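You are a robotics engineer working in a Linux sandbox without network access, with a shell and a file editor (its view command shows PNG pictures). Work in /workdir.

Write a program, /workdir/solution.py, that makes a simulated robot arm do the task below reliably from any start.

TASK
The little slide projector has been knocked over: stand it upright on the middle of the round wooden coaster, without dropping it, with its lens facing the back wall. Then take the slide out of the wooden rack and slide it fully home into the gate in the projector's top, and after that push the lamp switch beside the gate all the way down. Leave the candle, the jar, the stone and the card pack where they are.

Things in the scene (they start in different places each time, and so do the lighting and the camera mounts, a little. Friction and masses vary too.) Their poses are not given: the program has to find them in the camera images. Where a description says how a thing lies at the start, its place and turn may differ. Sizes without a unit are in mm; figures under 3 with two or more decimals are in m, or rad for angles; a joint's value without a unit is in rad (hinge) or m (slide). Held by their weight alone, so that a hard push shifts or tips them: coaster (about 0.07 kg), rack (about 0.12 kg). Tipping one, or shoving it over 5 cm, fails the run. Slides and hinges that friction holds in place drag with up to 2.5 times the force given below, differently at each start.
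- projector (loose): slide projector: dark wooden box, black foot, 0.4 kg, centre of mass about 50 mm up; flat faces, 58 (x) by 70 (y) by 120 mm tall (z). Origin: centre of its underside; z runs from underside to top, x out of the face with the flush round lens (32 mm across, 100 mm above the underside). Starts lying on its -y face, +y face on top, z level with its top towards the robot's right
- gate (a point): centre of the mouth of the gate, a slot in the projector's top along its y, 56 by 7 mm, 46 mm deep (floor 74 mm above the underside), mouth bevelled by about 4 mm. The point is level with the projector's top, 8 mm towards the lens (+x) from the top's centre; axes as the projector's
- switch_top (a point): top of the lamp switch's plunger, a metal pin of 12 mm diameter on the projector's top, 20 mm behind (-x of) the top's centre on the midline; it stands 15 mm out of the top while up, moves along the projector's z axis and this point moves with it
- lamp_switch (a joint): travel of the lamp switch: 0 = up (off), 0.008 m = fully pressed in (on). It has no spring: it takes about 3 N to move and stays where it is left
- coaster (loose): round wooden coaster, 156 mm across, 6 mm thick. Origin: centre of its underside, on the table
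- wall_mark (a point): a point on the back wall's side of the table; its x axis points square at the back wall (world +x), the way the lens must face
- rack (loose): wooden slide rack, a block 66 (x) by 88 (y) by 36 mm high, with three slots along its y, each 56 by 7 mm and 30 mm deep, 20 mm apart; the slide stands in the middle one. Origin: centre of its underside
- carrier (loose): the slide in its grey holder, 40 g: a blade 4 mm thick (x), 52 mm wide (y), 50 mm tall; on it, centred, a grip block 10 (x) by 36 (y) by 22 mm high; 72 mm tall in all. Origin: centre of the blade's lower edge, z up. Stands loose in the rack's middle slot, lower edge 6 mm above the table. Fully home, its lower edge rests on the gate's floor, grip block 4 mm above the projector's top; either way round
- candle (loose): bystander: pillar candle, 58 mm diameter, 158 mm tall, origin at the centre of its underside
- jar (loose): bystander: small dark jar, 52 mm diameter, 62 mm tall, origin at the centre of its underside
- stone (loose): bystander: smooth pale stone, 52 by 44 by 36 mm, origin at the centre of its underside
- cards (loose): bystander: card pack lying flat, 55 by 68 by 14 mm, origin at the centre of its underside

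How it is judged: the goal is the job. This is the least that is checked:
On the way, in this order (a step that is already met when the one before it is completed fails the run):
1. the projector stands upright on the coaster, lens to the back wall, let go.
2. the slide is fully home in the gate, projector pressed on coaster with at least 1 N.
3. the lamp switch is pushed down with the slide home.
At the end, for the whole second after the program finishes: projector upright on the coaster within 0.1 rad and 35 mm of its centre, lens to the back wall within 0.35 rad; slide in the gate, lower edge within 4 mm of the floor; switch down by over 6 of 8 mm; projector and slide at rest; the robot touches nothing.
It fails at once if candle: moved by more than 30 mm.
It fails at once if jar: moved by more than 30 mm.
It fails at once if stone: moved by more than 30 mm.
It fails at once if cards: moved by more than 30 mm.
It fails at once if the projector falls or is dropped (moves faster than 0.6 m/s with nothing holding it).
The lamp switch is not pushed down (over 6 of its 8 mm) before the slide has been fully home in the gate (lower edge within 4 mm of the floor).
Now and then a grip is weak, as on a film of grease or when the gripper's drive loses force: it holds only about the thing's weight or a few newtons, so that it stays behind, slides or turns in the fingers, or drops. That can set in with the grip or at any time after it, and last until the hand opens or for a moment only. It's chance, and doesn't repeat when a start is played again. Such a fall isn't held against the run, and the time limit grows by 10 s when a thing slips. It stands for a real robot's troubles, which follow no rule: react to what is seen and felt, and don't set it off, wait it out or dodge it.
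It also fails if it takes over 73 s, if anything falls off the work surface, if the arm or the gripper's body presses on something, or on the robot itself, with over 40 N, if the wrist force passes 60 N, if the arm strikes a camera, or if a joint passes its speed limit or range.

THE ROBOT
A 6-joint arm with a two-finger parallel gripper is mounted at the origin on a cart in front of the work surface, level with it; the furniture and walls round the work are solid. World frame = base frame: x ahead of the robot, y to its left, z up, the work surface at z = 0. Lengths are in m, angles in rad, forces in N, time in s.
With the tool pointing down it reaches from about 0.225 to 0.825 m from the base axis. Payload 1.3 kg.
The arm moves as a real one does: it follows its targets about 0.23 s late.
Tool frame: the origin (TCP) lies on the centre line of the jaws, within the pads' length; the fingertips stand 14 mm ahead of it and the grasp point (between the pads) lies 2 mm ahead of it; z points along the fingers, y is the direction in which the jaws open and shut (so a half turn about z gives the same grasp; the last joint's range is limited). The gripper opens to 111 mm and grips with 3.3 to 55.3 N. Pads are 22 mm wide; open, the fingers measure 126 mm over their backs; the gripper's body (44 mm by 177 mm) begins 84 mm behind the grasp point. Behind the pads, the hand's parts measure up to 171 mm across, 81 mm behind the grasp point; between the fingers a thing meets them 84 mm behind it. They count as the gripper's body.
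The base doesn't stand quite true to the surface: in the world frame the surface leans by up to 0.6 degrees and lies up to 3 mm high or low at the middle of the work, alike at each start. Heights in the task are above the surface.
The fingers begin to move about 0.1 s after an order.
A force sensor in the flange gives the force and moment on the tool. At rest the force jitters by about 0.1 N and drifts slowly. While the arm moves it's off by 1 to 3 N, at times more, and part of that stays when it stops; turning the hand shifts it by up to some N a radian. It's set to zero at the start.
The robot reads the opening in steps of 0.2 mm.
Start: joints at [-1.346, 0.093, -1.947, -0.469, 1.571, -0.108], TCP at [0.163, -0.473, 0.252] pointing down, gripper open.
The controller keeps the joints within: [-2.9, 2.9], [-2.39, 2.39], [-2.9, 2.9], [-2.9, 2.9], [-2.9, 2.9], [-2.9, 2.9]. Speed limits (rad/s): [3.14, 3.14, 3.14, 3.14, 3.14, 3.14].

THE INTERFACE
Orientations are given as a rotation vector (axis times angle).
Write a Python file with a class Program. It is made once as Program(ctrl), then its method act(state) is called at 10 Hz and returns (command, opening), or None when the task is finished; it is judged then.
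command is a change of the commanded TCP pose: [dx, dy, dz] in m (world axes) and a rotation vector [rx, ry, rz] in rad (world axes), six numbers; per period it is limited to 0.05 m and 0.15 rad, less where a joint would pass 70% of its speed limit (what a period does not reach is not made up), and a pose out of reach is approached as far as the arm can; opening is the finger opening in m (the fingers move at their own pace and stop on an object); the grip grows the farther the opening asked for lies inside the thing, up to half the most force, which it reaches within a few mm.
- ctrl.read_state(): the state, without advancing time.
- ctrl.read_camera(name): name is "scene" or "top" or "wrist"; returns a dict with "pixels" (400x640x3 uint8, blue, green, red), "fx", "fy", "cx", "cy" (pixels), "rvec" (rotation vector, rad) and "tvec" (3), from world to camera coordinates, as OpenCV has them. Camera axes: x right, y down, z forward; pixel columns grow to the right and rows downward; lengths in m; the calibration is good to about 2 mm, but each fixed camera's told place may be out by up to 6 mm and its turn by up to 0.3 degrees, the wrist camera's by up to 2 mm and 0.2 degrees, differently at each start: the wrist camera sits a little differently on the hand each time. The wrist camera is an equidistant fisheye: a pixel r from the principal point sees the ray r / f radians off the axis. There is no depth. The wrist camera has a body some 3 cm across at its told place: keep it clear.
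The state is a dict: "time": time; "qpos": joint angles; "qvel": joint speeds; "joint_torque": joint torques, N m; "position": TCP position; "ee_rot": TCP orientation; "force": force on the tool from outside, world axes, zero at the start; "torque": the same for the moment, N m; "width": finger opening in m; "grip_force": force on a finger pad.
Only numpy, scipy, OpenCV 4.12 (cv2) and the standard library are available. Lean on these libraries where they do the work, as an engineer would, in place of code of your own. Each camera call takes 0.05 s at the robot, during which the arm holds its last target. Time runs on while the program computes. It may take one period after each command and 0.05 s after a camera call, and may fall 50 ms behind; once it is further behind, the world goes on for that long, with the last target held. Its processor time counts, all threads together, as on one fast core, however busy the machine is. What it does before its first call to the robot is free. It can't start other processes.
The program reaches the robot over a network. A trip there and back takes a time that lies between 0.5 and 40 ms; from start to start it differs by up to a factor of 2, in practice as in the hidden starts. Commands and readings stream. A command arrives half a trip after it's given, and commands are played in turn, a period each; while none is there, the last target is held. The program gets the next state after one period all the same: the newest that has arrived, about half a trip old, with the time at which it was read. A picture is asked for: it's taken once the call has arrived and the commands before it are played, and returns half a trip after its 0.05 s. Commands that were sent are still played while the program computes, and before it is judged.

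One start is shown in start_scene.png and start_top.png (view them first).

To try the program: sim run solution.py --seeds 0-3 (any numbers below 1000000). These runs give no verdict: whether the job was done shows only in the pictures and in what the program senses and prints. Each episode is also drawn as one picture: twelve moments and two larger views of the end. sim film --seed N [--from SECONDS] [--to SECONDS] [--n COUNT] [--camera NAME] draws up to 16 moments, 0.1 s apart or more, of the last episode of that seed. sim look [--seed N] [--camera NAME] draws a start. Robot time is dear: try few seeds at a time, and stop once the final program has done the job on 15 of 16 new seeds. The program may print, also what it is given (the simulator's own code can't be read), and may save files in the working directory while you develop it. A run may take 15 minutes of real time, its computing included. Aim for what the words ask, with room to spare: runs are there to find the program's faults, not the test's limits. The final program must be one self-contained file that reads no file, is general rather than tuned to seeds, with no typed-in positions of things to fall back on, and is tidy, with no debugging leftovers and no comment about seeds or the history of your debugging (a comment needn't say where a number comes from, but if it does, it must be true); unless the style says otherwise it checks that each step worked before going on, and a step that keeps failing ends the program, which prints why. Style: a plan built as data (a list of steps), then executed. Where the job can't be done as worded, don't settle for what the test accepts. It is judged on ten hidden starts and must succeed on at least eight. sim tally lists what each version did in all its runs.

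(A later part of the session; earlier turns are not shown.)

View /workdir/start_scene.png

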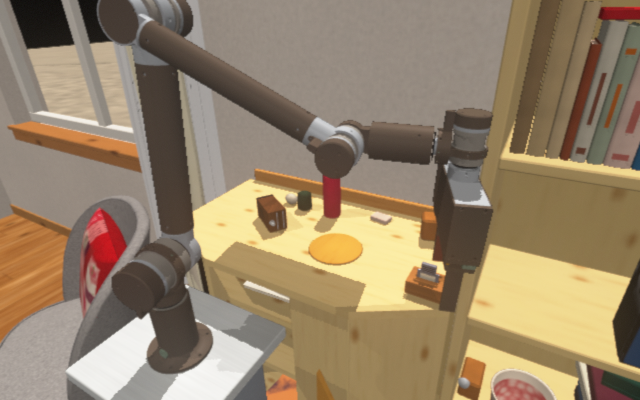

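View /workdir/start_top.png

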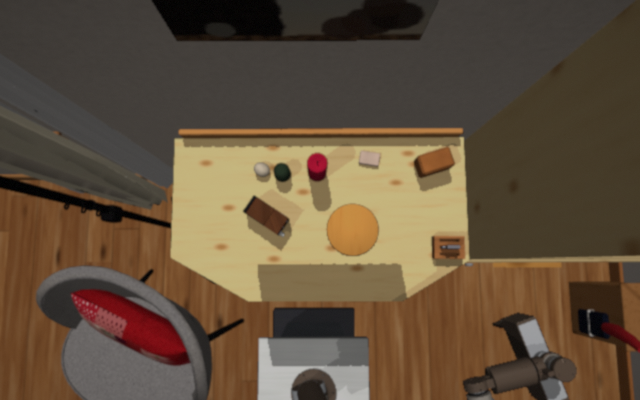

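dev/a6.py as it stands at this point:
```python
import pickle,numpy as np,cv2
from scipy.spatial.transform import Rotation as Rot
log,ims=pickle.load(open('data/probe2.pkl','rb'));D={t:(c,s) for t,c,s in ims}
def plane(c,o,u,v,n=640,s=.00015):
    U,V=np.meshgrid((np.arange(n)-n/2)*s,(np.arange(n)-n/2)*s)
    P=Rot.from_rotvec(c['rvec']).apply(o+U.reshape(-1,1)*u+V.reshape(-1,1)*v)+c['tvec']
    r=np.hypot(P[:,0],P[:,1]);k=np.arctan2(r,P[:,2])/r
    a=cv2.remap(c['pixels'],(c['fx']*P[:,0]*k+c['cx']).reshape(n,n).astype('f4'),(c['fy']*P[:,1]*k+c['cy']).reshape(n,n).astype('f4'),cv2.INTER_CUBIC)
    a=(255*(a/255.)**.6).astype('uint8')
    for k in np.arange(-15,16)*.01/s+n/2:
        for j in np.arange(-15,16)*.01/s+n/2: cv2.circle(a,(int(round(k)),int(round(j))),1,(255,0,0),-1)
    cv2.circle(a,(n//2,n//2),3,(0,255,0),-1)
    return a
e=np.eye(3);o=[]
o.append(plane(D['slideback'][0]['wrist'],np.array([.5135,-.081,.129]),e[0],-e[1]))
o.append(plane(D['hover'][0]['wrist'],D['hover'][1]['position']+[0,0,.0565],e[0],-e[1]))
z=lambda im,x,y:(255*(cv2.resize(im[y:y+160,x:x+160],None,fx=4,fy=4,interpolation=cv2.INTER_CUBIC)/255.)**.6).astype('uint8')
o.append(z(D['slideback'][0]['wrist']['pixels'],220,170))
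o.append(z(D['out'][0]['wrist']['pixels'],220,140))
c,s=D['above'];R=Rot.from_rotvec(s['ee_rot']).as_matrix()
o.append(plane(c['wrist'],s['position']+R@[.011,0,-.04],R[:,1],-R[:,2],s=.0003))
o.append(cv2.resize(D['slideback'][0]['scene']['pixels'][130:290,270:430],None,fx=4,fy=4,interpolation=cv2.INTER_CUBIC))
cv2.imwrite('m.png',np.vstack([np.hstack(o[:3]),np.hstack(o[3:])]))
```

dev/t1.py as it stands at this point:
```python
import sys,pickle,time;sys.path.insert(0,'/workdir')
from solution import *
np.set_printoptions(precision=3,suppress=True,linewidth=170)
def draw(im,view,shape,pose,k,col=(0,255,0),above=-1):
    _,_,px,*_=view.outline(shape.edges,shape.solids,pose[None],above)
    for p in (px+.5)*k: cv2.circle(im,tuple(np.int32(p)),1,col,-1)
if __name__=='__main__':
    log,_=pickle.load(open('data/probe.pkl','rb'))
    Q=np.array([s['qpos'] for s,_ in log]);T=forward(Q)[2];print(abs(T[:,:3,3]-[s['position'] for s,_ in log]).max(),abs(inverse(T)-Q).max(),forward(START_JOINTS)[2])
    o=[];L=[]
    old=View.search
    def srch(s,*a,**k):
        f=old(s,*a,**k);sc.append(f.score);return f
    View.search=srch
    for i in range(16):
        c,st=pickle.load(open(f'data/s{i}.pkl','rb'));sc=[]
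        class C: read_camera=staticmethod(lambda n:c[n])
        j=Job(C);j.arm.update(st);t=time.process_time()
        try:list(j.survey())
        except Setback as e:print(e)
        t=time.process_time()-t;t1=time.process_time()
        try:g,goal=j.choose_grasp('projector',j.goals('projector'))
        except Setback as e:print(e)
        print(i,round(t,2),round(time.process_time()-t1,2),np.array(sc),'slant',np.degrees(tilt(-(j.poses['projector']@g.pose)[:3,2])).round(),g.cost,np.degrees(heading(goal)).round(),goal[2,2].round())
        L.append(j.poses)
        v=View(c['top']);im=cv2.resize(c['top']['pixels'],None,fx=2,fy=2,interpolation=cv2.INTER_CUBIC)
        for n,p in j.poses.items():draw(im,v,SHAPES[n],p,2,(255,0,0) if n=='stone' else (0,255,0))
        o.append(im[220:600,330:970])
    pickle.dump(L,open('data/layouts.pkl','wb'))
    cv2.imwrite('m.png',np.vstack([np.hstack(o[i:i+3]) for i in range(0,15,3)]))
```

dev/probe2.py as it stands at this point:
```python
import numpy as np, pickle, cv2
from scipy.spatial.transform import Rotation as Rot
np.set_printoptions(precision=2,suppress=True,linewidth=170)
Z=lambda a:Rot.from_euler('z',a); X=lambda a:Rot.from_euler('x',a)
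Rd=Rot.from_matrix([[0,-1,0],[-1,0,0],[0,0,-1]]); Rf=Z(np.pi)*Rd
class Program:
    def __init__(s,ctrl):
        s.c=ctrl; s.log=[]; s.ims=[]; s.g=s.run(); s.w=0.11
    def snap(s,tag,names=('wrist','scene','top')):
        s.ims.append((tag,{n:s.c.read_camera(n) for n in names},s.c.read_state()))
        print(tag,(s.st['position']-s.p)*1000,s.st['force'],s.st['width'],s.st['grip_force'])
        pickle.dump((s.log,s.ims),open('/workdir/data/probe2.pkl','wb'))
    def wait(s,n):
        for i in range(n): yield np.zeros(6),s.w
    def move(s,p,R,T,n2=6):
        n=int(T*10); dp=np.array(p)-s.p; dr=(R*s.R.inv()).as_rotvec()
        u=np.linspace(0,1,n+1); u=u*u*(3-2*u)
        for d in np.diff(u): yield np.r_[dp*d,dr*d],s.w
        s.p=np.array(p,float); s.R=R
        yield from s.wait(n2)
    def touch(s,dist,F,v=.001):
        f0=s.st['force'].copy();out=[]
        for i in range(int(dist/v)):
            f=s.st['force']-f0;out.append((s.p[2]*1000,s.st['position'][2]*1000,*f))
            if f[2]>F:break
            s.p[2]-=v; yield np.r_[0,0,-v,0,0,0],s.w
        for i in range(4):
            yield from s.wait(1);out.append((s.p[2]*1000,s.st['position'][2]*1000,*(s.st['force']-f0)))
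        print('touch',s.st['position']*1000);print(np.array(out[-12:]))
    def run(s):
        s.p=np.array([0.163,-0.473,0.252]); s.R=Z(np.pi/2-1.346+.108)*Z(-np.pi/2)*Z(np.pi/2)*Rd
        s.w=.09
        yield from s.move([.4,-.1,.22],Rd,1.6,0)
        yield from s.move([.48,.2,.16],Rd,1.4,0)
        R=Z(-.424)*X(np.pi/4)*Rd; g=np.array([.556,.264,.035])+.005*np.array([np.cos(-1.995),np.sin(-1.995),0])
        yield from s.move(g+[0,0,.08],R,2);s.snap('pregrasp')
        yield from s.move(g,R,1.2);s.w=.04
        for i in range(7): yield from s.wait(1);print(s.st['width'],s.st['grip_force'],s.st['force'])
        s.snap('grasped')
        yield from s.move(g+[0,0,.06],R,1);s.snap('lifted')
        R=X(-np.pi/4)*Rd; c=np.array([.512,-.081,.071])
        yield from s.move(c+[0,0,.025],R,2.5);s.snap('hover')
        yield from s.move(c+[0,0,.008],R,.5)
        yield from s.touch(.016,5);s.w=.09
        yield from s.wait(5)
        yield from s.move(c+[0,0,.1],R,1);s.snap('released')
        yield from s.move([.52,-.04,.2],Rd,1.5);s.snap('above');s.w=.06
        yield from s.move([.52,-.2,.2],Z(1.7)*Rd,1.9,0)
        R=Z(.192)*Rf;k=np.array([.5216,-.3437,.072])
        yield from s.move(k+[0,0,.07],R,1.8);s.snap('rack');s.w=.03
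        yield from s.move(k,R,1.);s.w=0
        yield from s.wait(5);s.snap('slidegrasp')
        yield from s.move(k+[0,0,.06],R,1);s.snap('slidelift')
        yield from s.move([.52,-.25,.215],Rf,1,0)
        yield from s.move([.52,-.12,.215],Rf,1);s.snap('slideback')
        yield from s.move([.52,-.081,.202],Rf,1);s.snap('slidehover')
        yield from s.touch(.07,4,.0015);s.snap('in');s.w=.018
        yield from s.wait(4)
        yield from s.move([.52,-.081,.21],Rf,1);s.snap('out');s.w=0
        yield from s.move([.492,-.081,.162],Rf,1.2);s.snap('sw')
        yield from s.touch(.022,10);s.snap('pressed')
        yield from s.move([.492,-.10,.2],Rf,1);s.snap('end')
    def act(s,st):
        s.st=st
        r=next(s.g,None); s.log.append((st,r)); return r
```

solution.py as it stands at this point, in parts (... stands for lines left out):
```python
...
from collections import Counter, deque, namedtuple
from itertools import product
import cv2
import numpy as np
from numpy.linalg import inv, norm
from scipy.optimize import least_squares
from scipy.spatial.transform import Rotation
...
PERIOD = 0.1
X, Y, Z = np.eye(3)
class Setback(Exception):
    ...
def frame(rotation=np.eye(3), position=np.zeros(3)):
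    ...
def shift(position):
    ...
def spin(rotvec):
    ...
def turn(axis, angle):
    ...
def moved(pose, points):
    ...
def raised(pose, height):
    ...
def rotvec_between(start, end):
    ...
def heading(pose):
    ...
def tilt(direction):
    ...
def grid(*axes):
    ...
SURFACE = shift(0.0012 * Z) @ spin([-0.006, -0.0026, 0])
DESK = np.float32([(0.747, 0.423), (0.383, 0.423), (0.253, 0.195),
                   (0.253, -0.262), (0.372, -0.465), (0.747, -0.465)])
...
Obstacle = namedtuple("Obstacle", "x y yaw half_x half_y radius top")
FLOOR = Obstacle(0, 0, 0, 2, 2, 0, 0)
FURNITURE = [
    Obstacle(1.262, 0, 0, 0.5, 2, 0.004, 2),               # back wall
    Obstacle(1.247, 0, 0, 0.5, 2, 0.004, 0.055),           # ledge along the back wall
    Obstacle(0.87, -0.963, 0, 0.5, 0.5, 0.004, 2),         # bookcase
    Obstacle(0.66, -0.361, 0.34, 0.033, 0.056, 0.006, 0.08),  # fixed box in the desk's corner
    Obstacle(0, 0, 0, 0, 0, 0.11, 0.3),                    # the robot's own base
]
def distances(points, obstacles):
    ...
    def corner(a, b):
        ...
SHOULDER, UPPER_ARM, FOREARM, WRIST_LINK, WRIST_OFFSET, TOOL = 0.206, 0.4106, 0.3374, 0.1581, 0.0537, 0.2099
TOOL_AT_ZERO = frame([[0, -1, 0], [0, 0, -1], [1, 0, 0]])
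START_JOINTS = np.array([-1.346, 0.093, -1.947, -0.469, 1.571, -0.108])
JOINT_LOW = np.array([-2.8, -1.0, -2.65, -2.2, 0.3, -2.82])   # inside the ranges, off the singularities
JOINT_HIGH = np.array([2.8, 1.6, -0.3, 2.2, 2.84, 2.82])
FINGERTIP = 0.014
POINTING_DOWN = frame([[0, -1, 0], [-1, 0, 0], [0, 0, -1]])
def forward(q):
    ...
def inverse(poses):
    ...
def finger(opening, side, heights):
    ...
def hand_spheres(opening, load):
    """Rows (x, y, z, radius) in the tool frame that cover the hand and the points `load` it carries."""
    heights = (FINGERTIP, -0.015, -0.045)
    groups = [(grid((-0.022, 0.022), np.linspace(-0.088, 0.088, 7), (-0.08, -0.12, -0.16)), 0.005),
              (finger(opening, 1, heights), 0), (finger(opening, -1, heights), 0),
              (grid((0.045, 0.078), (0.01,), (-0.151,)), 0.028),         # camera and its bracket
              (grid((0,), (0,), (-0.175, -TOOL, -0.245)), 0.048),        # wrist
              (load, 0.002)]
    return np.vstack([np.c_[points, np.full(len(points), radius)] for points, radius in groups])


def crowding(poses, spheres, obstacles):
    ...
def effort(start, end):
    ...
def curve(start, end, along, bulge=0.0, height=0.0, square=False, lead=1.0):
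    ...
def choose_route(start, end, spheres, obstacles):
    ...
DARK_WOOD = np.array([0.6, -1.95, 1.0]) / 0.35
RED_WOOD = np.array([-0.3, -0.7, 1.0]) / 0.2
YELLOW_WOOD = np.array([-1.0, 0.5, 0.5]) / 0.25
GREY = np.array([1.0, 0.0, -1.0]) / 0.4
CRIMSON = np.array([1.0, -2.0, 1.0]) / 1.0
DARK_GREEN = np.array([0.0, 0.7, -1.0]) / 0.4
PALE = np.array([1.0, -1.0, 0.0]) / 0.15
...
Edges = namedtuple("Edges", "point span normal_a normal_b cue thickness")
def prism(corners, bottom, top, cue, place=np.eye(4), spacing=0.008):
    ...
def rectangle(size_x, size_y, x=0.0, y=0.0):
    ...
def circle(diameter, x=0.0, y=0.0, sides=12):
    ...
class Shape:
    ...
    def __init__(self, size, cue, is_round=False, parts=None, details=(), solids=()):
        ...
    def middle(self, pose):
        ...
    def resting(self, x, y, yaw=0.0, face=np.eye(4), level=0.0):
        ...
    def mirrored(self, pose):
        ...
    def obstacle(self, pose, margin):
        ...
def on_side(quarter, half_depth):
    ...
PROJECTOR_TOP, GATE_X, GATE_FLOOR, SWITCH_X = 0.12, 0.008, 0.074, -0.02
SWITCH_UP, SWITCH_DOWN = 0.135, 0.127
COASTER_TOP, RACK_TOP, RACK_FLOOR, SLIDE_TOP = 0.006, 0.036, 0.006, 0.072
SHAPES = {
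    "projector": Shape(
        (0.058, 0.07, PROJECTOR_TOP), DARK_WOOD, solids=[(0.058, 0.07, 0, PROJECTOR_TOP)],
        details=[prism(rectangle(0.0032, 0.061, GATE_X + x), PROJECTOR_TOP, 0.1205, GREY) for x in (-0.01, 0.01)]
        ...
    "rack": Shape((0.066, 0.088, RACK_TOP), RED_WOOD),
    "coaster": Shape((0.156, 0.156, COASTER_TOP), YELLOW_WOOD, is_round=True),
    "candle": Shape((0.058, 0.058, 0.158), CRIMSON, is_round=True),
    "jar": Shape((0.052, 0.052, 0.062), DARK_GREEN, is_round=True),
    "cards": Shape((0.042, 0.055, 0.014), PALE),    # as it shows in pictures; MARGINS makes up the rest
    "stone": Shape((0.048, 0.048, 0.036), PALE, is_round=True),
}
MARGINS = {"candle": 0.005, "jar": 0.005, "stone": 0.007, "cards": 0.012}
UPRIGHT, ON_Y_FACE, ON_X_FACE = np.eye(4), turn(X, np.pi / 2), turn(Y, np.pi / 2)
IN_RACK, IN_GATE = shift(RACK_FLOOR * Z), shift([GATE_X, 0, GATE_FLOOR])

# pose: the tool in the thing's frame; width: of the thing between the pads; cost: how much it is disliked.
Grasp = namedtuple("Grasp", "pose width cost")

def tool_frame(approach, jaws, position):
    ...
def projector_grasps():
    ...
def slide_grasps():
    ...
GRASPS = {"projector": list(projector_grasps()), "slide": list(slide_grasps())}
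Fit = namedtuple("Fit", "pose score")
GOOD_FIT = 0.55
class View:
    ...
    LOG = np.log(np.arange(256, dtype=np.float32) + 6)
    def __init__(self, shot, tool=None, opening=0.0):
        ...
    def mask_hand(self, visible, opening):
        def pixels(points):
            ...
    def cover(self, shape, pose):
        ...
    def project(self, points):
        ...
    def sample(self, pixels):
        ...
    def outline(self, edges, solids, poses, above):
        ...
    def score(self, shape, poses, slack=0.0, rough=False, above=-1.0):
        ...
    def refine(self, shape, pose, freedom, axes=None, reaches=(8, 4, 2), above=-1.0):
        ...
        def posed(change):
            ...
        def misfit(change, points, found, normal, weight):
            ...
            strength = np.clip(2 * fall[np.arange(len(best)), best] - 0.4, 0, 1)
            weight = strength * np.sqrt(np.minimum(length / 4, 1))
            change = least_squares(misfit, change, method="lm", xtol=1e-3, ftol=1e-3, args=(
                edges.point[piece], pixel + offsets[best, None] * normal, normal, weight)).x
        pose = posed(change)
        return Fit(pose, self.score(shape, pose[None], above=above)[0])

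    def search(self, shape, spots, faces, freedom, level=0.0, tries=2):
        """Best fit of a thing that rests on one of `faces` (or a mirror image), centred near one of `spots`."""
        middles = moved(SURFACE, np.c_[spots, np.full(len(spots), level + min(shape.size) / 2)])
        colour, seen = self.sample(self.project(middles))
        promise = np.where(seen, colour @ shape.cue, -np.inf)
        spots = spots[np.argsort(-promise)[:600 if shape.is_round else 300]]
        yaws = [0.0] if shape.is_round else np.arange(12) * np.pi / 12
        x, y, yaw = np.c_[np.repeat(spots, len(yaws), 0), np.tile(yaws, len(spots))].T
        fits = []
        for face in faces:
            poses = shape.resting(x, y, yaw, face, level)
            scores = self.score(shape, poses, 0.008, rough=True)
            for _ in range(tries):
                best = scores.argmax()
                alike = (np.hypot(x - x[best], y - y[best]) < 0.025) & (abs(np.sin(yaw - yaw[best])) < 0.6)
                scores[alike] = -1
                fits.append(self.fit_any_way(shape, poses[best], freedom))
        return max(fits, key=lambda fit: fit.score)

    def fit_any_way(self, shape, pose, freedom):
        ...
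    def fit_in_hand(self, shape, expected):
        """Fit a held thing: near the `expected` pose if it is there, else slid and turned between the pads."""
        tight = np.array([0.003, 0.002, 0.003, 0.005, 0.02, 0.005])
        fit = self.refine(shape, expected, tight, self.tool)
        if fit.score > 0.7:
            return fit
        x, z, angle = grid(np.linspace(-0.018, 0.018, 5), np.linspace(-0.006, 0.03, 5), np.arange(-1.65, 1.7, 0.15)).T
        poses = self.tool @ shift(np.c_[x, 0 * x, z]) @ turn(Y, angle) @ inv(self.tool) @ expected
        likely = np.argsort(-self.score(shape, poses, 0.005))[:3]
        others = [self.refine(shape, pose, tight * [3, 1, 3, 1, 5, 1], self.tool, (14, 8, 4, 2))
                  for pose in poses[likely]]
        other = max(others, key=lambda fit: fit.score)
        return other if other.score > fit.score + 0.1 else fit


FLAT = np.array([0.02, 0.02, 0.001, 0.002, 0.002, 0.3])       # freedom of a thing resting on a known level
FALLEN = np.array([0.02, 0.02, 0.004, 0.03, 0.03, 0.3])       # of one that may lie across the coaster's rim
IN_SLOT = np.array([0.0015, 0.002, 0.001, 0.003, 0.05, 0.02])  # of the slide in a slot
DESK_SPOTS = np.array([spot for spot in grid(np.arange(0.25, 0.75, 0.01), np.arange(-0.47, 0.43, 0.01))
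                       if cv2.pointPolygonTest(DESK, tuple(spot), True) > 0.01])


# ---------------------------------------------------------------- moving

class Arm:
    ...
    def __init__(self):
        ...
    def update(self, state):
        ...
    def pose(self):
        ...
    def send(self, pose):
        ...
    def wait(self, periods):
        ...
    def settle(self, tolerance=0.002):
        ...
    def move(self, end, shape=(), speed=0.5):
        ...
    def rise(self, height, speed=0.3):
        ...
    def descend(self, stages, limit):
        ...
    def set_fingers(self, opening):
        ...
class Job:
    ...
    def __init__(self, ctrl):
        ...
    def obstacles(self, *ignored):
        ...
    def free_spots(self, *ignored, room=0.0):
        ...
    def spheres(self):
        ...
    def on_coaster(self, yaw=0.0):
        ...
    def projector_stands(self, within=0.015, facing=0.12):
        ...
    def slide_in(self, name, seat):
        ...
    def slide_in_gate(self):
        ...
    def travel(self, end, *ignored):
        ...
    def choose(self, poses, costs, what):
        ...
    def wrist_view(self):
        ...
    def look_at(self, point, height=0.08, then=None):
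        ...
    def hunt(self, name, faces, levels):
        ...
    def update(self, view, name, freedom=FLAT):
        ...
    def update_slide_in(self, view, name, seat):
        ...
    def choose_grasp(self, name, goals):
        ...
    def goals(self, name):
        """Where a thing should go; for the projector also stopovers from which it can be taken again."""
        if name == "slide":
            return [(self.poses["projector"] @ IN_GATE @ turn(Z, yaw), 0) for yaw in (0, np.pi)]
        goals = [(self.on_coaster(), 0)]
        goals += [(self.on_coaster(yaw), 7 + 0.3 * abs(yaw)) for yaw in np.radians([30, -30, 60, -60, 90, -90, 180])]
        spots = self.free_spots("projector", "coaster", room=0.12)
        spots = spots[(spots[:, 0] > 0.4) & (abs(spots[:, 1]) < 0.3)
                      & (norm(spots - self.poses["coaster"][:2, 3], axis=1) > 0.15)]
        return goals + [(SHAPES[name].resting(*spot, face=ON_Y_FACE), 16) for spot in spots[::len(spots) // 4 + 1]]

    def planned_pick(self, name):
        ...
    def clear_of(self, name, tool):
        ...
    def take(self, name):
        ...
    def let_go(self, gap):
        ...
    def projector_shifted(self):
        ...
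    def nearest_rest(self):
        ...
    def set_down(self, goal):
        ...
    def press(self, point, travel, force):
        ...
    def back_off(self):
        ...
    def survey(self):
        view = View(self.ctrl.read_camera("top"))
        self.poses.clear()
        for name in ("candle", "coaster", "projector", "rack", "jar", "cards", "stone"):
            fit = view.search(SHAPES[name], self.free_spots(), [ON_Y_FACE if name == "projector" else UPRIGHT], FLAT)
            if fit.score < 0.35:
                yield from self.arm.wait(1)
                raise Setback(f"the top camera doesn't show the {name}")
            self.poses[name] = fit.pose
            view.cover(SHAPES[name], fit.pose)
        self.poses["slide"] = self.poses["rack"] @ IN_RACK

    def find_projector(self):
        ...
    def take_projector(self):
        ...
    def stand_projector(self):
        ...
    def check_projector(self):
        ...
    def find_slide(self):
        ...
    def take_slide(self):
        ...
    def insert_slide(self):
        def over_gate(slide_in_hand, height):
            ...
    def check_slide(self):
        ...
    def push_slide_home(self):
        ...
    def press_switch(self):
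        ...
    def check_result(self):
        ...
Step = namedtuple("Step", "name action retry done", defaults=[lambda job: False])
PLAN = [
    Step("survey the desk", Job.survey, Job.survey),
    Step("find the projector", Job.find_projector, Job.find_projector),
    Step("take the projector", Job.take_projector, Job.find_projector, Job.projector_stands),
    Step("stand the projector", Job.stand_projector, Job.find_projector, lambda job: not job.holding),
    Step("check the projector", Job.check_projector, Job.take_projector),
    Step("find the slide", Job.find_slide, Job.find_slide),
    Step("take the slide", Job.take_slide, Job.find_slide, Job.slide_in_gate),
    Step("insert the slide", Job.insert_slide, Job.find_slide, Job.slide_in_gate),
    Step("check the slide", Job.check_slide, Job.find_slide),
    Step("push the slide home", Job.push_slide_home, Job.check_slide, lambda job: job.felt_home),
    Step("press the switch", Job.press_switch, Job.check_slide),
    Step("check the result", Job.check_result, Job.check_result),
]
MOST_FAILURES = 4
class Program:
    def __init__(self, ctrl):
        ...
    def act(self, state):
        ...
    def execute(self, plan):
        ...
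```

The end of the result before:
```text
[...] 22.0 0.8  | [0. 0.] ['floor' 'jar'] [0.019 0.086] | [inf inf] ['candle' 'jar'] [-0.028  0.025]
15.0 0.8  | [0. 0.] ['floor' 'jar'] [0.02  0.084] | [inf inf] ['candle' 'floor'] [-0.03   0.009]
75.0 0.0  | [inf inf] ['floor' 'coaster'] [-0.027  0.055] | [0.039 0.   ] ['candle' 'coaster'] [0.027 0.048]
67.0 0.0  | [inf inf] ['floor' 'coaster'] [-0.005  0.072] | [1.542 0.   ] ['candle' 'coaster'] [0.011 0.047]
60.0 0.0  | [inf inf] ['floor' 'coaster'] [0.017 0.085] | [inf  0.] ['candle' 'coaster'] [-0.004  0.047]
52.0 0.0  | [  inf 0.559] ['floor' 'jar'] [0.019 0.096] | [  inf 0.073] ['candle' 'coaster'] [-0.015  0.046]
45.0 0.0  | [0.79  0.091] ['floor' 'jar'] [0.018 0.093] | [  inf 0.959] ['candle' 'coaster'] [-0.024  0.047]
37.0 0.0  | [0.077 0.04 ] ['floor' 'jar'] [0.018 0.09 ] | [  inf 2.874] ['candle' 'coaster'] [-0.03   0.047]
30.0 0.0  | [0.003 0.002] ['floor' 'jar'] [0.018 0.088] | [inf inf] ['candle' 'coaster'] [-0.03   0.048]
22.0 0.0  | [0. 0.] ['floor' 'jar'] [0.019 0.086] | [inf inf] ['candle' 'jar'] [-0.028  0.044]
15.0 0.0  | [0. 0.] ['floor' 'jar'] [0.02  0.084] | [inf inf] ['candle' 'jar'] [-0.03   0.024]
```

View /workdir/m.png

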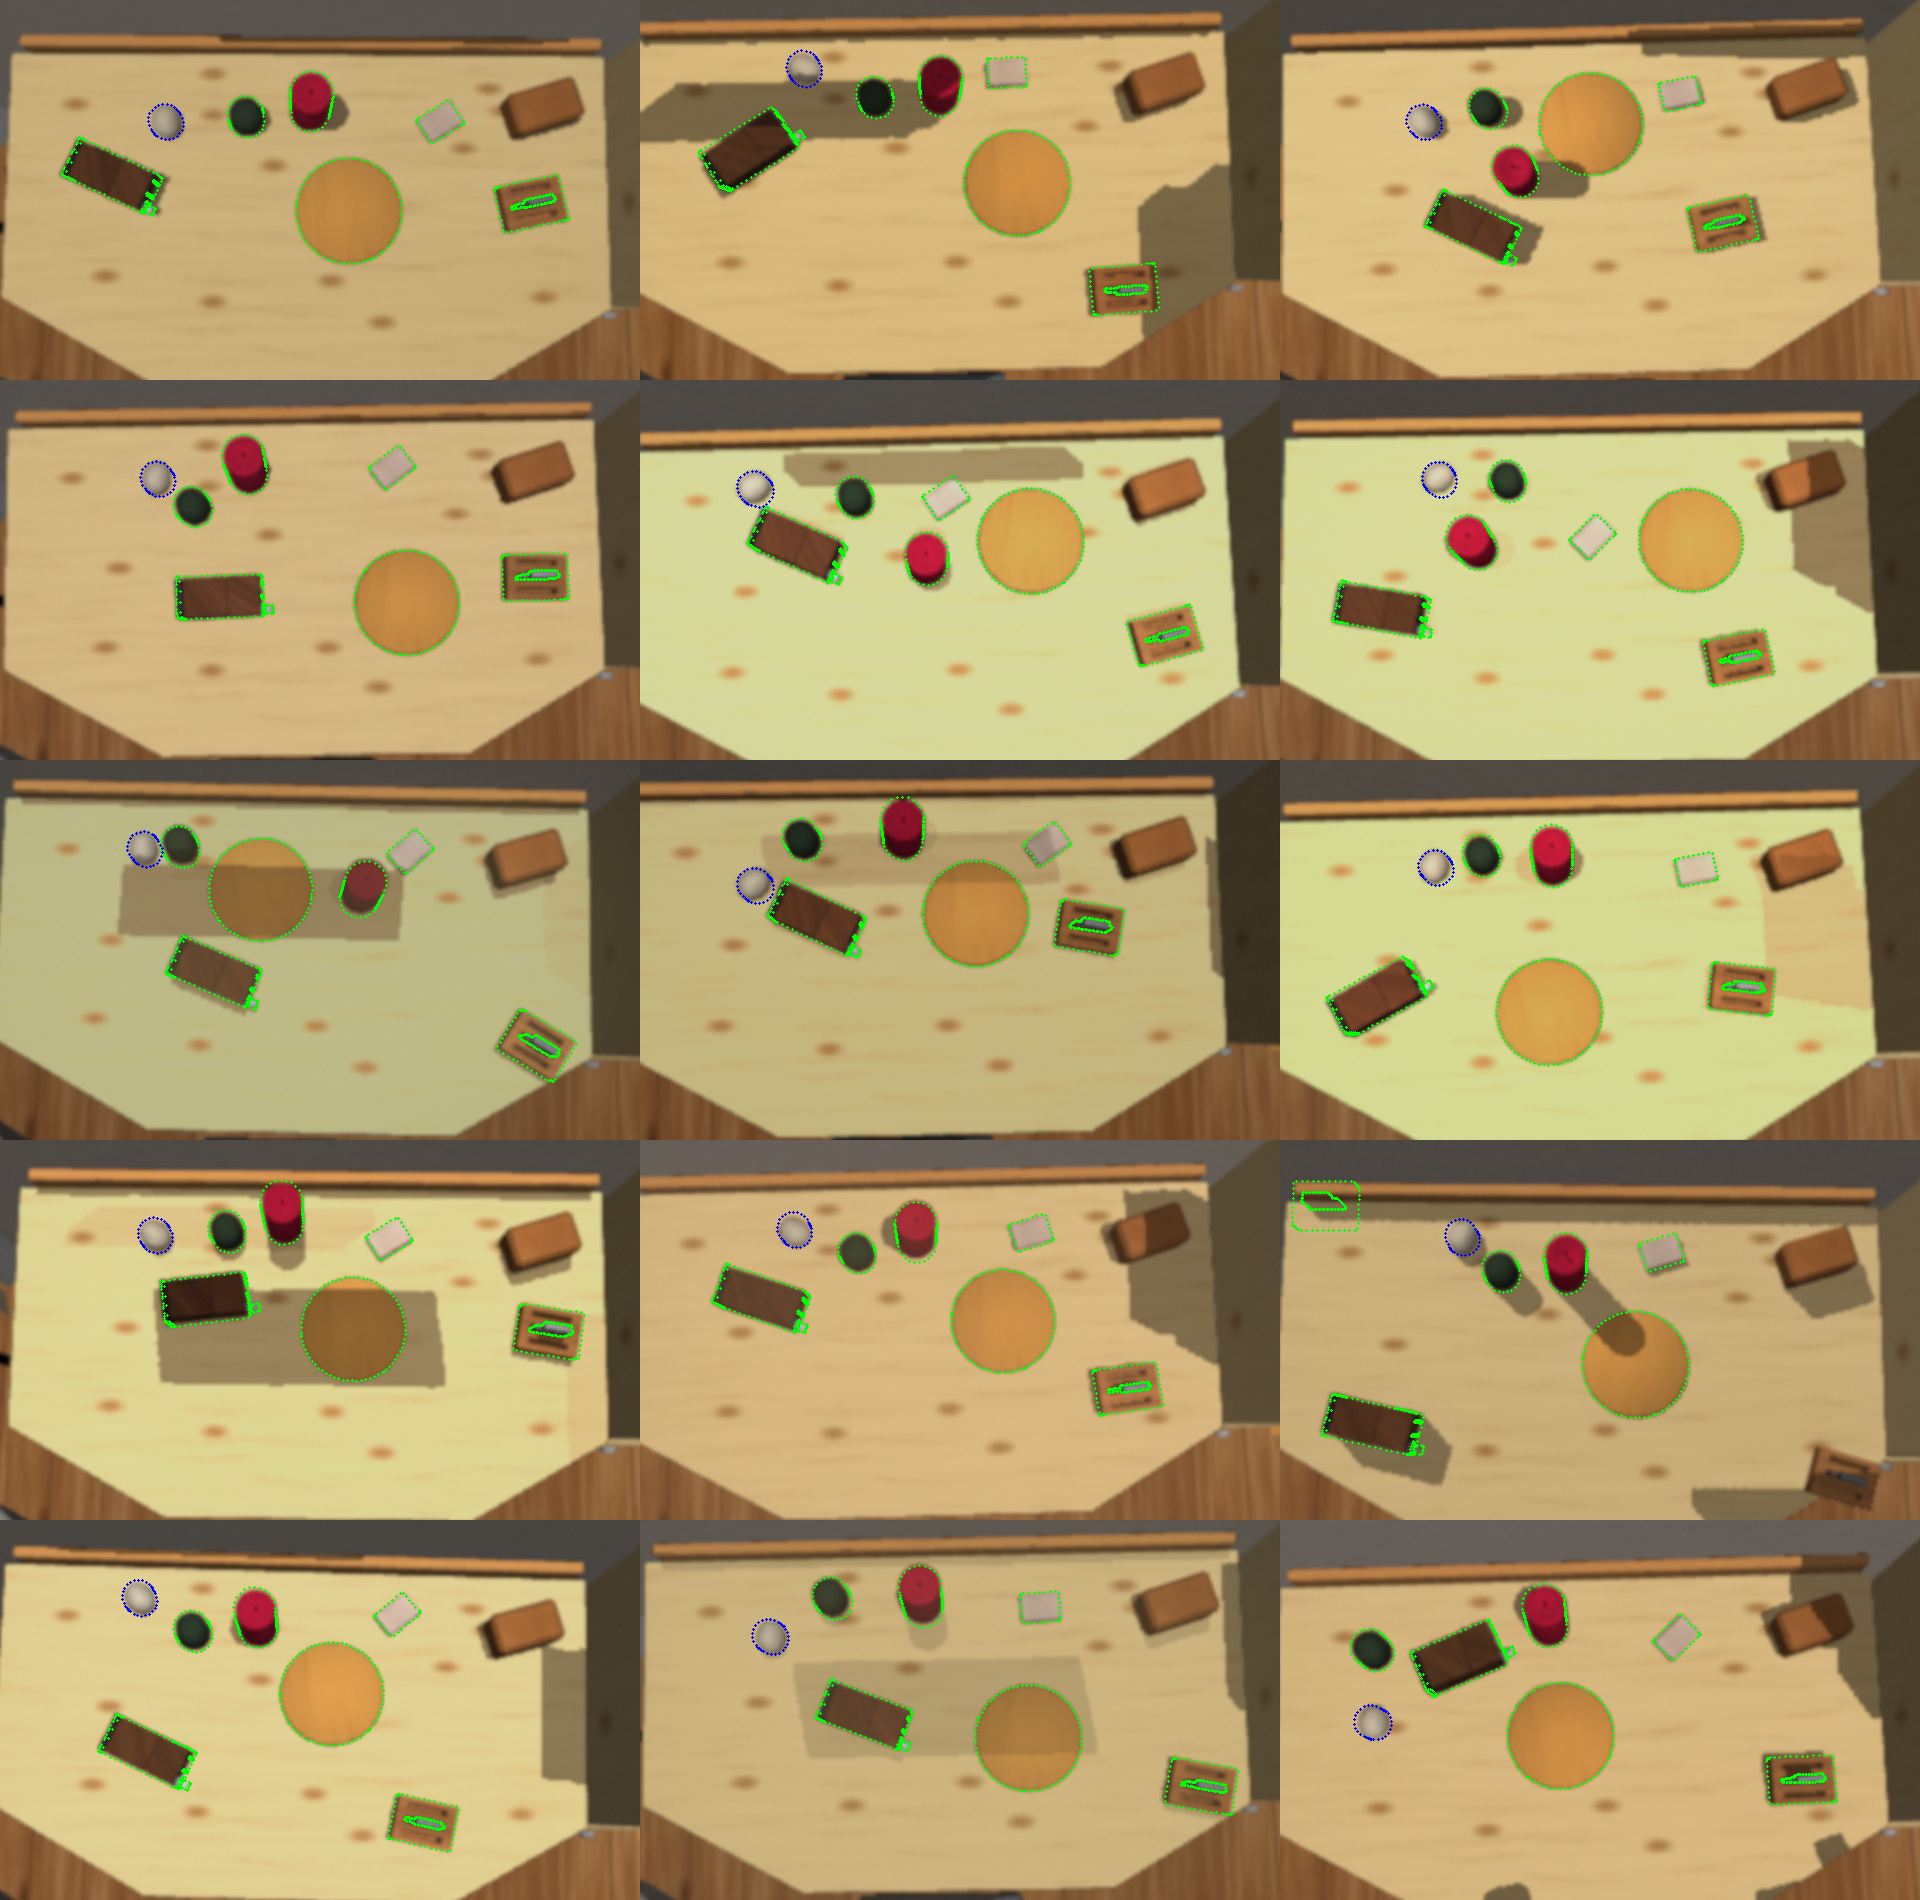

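```bash
cd /workdir; python3 - <<'E'
s=open('solution.py').read()
s=s.replace("(0.01,), (-0.151,)), 0.028),","(0.01,), (-0.151,)), 0.024),")
s=s.replace("tuple(spot), True) > 0.01]","tuple(spot), True) > -0.015]")
s=s.replace('''        colour, seen = self.sample(self.project(middles))
        promise = np.where(seen, colour @ shape.cue, -np.inf)''','''        colour, seen = self.sample(self.project(middles[:, None] + grid((-0.012, 0.012), (-0.012, 0.012), (0,))))
        promise = np.where(seen.all(1), np.median(colour @ shape.cue, 1), -np.inf)''')
s=s.replace('''BYSTANDERS''','''BYSTANDERS''')
s=s.replace('''MARGINS = {''','''LOADED_RACK = Shape(SHAPES["rack"].size, RED_WOOD,
                    details=[prism(rectangle(0.01, 0.036), 0.056, RACK_FLOOR + SLIDE_TOP, GREY)] * 2)
MARGINS = {''')
s=s.replace('''            fit = view.search(SHAPES[name], self.free_spots(), [ON_Y_FACE if name == "projector" else UPRIGHT], FLAT)
''','''            fit = view.search(LOADED_RACK if name == "rack" else SHAPES[name], self.free_spots(room=0.015),
                              [ON_Y_FACE if name == "projector" else UPRIGHT], FLAT)
''')
s=s.replace("level=0.0, tries=2","level=0.0, tries=3")
s=s.replace("7 + 0.3 * abs(yaw)","7 + 0.6 * abs(yaw)")
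open('solution.py','w').write(s)
E
export OMP_NUM_THREADS=1; python3 dev/t1.py | tail -16; cat > dev/t3.py <<'E'
import sys,pickle,time;sys.path[:0]=['/workdir','/workdir/dev']
from t1 import *
log,ims=pickle.load(open('data/probe2.pkl','rb'));D={t:(c,s) for t,c,s in ims}
L=pickle.load(open('data/layouts.pkl','rb'))[0];P,S,R=SHAPES['projector'],SHAPES['slide'],SHAPES['rack']
def V(t):
    c,s=D[t];v=View(c['wrist'],shift(s['position'])@spin(s['ee_rot']),s['width']);v.im=cv2.resize((255*(c['wrist']['pixels']/255.)**.7).astype('uint8'),None,fx=3,fy=3,interpolation=cv2.INTER_CUBIC)
    v.im[cv2.resize(v.image[...,3],None,fx=3,fy=3)<.5,0]=120;o.append(v);print('--',t);return v
def rep(v,sh,f,ref=np.eye(4),above=-1):
    T=inv(ref)@f.pose;print('  score %.2f'%f.score,T[:3,3]*1000,rotvec_between(np.eye(4),T));draw(v.im,v,sh,f.pose,3,above=above);return f.pose
o=[]
v=V('pregrasp');t=time.time();p=rep(v,P,v.fit_any_way(P,L['projector'],FLAT));print(time.time()-t)
H=inv(tool_frame(-(Z+Y)/2**.5,-X,.065*Z))
for t in('lifted','hover'):
    v=V(t);rep(v,P,v.fit_in_hand(P,v.tool@H),v.tool@H)
    for e in (turn(Y,.3),shift([.01,0,-.012])@turn(Y,-.8)):
        t=time.time();rep(v,P,v.fit_in_hand(P,v.tool@e@H),v.tool@H);print(time.time()-t)
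up=P.resting(.512,-.081,level=.006)
v=V('above');rep(v,P,v.fit_any_way(P,up,FLAT));rep(v,SHAPES['coaster'],v.fit_any_way(SHAPES['coaster'],L['coaster'],FLAT))
j=Job(None);j.poses=L
t=time.time();rep(v,P,v.search(P,j.free_spots('coaster','projector'),(UPRIGHT,ON_Y_FACE,ON_X_FACE),FALLEN,.003));print(time.time()-t)
v=V('rack');r=rep(v,R,v.fit_any_way(R,L['rack'],FLAT));s=r@IN_RACK;rep(v,S,v.refine(S,s,IN_SLOT,s@shift(.015*Z),(5,3,2),above=r[2,3]+.036),s,r[2,3]+.036)
H=inv(tool_frame(-Z,X,.0615*Z))
for t in('slidelift','slideback','slidehover'):
    v=V(t);rep(v,S,v.fit_in_hand(S,v.tool@H),v.tool@H)
    if t!='slidelift':rep(v,P,v.fit_any_way(P,up,FLAT))
v=V('end');r=rep(v,P,v.fit_any_way(P,up,FLAT));s=r@IN_GATE;rep(v,S,v.refine(S,s,IN_SLOT,s@shift(.015*Z),(5,3,2),above=r[2,3]+.12),s,r[2,3]+.12)
v=o[6];r=up;s=r@IN_GATE;print('empty gate',v.refine(S,s,IN_SLOT,s@shift(.015*Z),(5,3,2),above=r[2,3]+.12).score)
o=[v.im[(50 if i==0 else 350):,600:1240][:700] for i,v in enumerate(o)]
cv2.imwrite('m.png',np.vstack([np.hstack(o[i:i+3]) for i in range(0,9,3)]))
c,_=pickle.load(open('data/s11.pkl','rb'));cv2.imwrite('m2.png',np.hstack([cv2.resize(c['scene']['pixels'][200:400,350:550],None,fx=3,fy=3),cv2.resize(c['wrist']['pixels'][50:250,20:220],None,fx=3,fy=3)]))
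E
python3 dev/t3.py
```

View /workdir/m.png

View /workdir/m2.png

```text
0 0.61 0.03 [0.933 0.962 0.717 0.927 0.884 0.946 0.872] slant 45.0 0.0 0.0 1.0
1 0.43 0.02 [0.887 0.962 0.692 0.947 0.859 0.934 0.807] slant 30.0 0.0 0.0 1.0
2 0.38 0.26 [0.95  0.962 0.685 0.935 0.789 0.941 0.864] slant 38.0 0.0 0.0 0.0
3 0.37 0.02 [0.9   0.963 0.754 0.91  0.878 0.944 0.76 ] slant 52.0 0.0 0.0 1.0
4 0.4 0.14 [0.952 0.973 0.657 0.953 0.838 0.927 0.687] slant 30.0 0.0 -180.0 1.0
5 0.38 0.02 [0.899 0.979 0.657 0.971 0.811 0.93  0.64 ] slant 22.0 0.0 0.0 1.0
6 0.38 0.02 [0.531 0.94  0.626 0.899 0.645 0.917 0.765] slant 52.0 0.0 0.0 1.0
7 0.41 0.11 [0.864 0.973 0.717 0.953 0.854 0.947 0.728] slant 45.0 0.0 30.0 1.0
8 0.38 0.02 [0.913 0.976 0.683 0.959 0.81  0.947 0.714] slant 45.0 0.0 0.0 1.0
9 0.46 0.02 [0.934 0.964 0.699 0.945 0.859 0.951 0.822] slant 22.0 0.0 0.0 1.0
10 0.35 0.03 [0.669 0.938 0.623 0.915 0.742 0.928 0.724] slant 52.0 0.0 0.0 1.0
11 0.37 0.02 [0.918 0.964 0.634 0.706 0.845 0.944 0.832] slant 30.0 0.0 0.0 1.0
12 0.38 0.13 [0.876 0.972 0.652 0.956 0.841 0.938 0.815] slant 37.0 0.0 30.0 1.0
13 0.37 0.02 [0.677 0.939 0.613 0.889 0.685 0.929 0.781] slant 45.0 0.0 0.0 1.0
14 0.36 0.02 [0.906 0.965 0.721 0.916 0.856 0.948 0.802] slant 15.0 0.8 0.0 1.0
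15 0.35 0.02 [0.622 0.961 0.628 0.934 0.685 0.884 0.607] slant 52.0 0.0 0.0 1.0
-- pregrasp
  score 0.83 [582.295 319.298  35.388] [ 1.539 -0.338 -0.331]
0.02011895179748535
-- lifted
  score 0.86 [-0.457 -0.661  1.194] [-0.019 -0.    -0.   ]
  score 0.87 [-0.478 -1.646  1.08 ] [-0.026 -0.     0.   ]
0.12209129333496094
  score 0.87 [-0.482 -1.245  1.186] [-0.023 -0.     0.   ]
0.13164401054382324
-- hover
  score 0.87 [-0.519 -0.041  0.948] [-0.017 -0.     0.001]
  score 0.87 [-0.531 -0.588  0.947] [-0.023 -0.     0.001]
0.11147212982177734
  score 0.87 [-0.539 -0.326  0.998] [-0.021 -0.     0.001]
0.11646628379821777
-- above
  score 0.81 [513.939 -81.954   8.567] [-0.005 -0.003  0.003]
  score 0.90 [512.604 -80.392   0.961] [-0.006 -0.003  0.042]
  score 0.81 [513.965 -81.635   7.653] [-0.002 -0.003  0.003]
0.37598752975463867
-- rack
  score 0.96 [ 523.816 -348.399    3.775] [-0.006 -0.002  0.196]
  score 0.97 [ 0.036  0.772 -0.187] [-0.     0.001  0.004]
-- slidelift
  score 0.85 [ 0.473 -3.782 -1.23 ] [-0.007  0.002  0.001]
-- slideback
  score 0.80 [ 0.594 -4.556 -1.608] [-0.013  0.002  0.001]
  score 0.74 [515.465 -85.798   8.848] [-0.006 -0.003  0.007]
-- slidehover
  score 0.75 [ 1.121 -2.796  0.842] [-0.003  0.    -0.   ]
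  score 0.61 [515.046 -86.316   8.555] [-0.007 -0.003  0.005]
-- end
  score 0.74 [514.885 -86.387   8.478] [-0.007 -0.003  0.013]
  score 0.90 [-0.995 -0.788  0.173] [ 0.     0.063 -0.   ]
empty gate 0.26139225130941707
```

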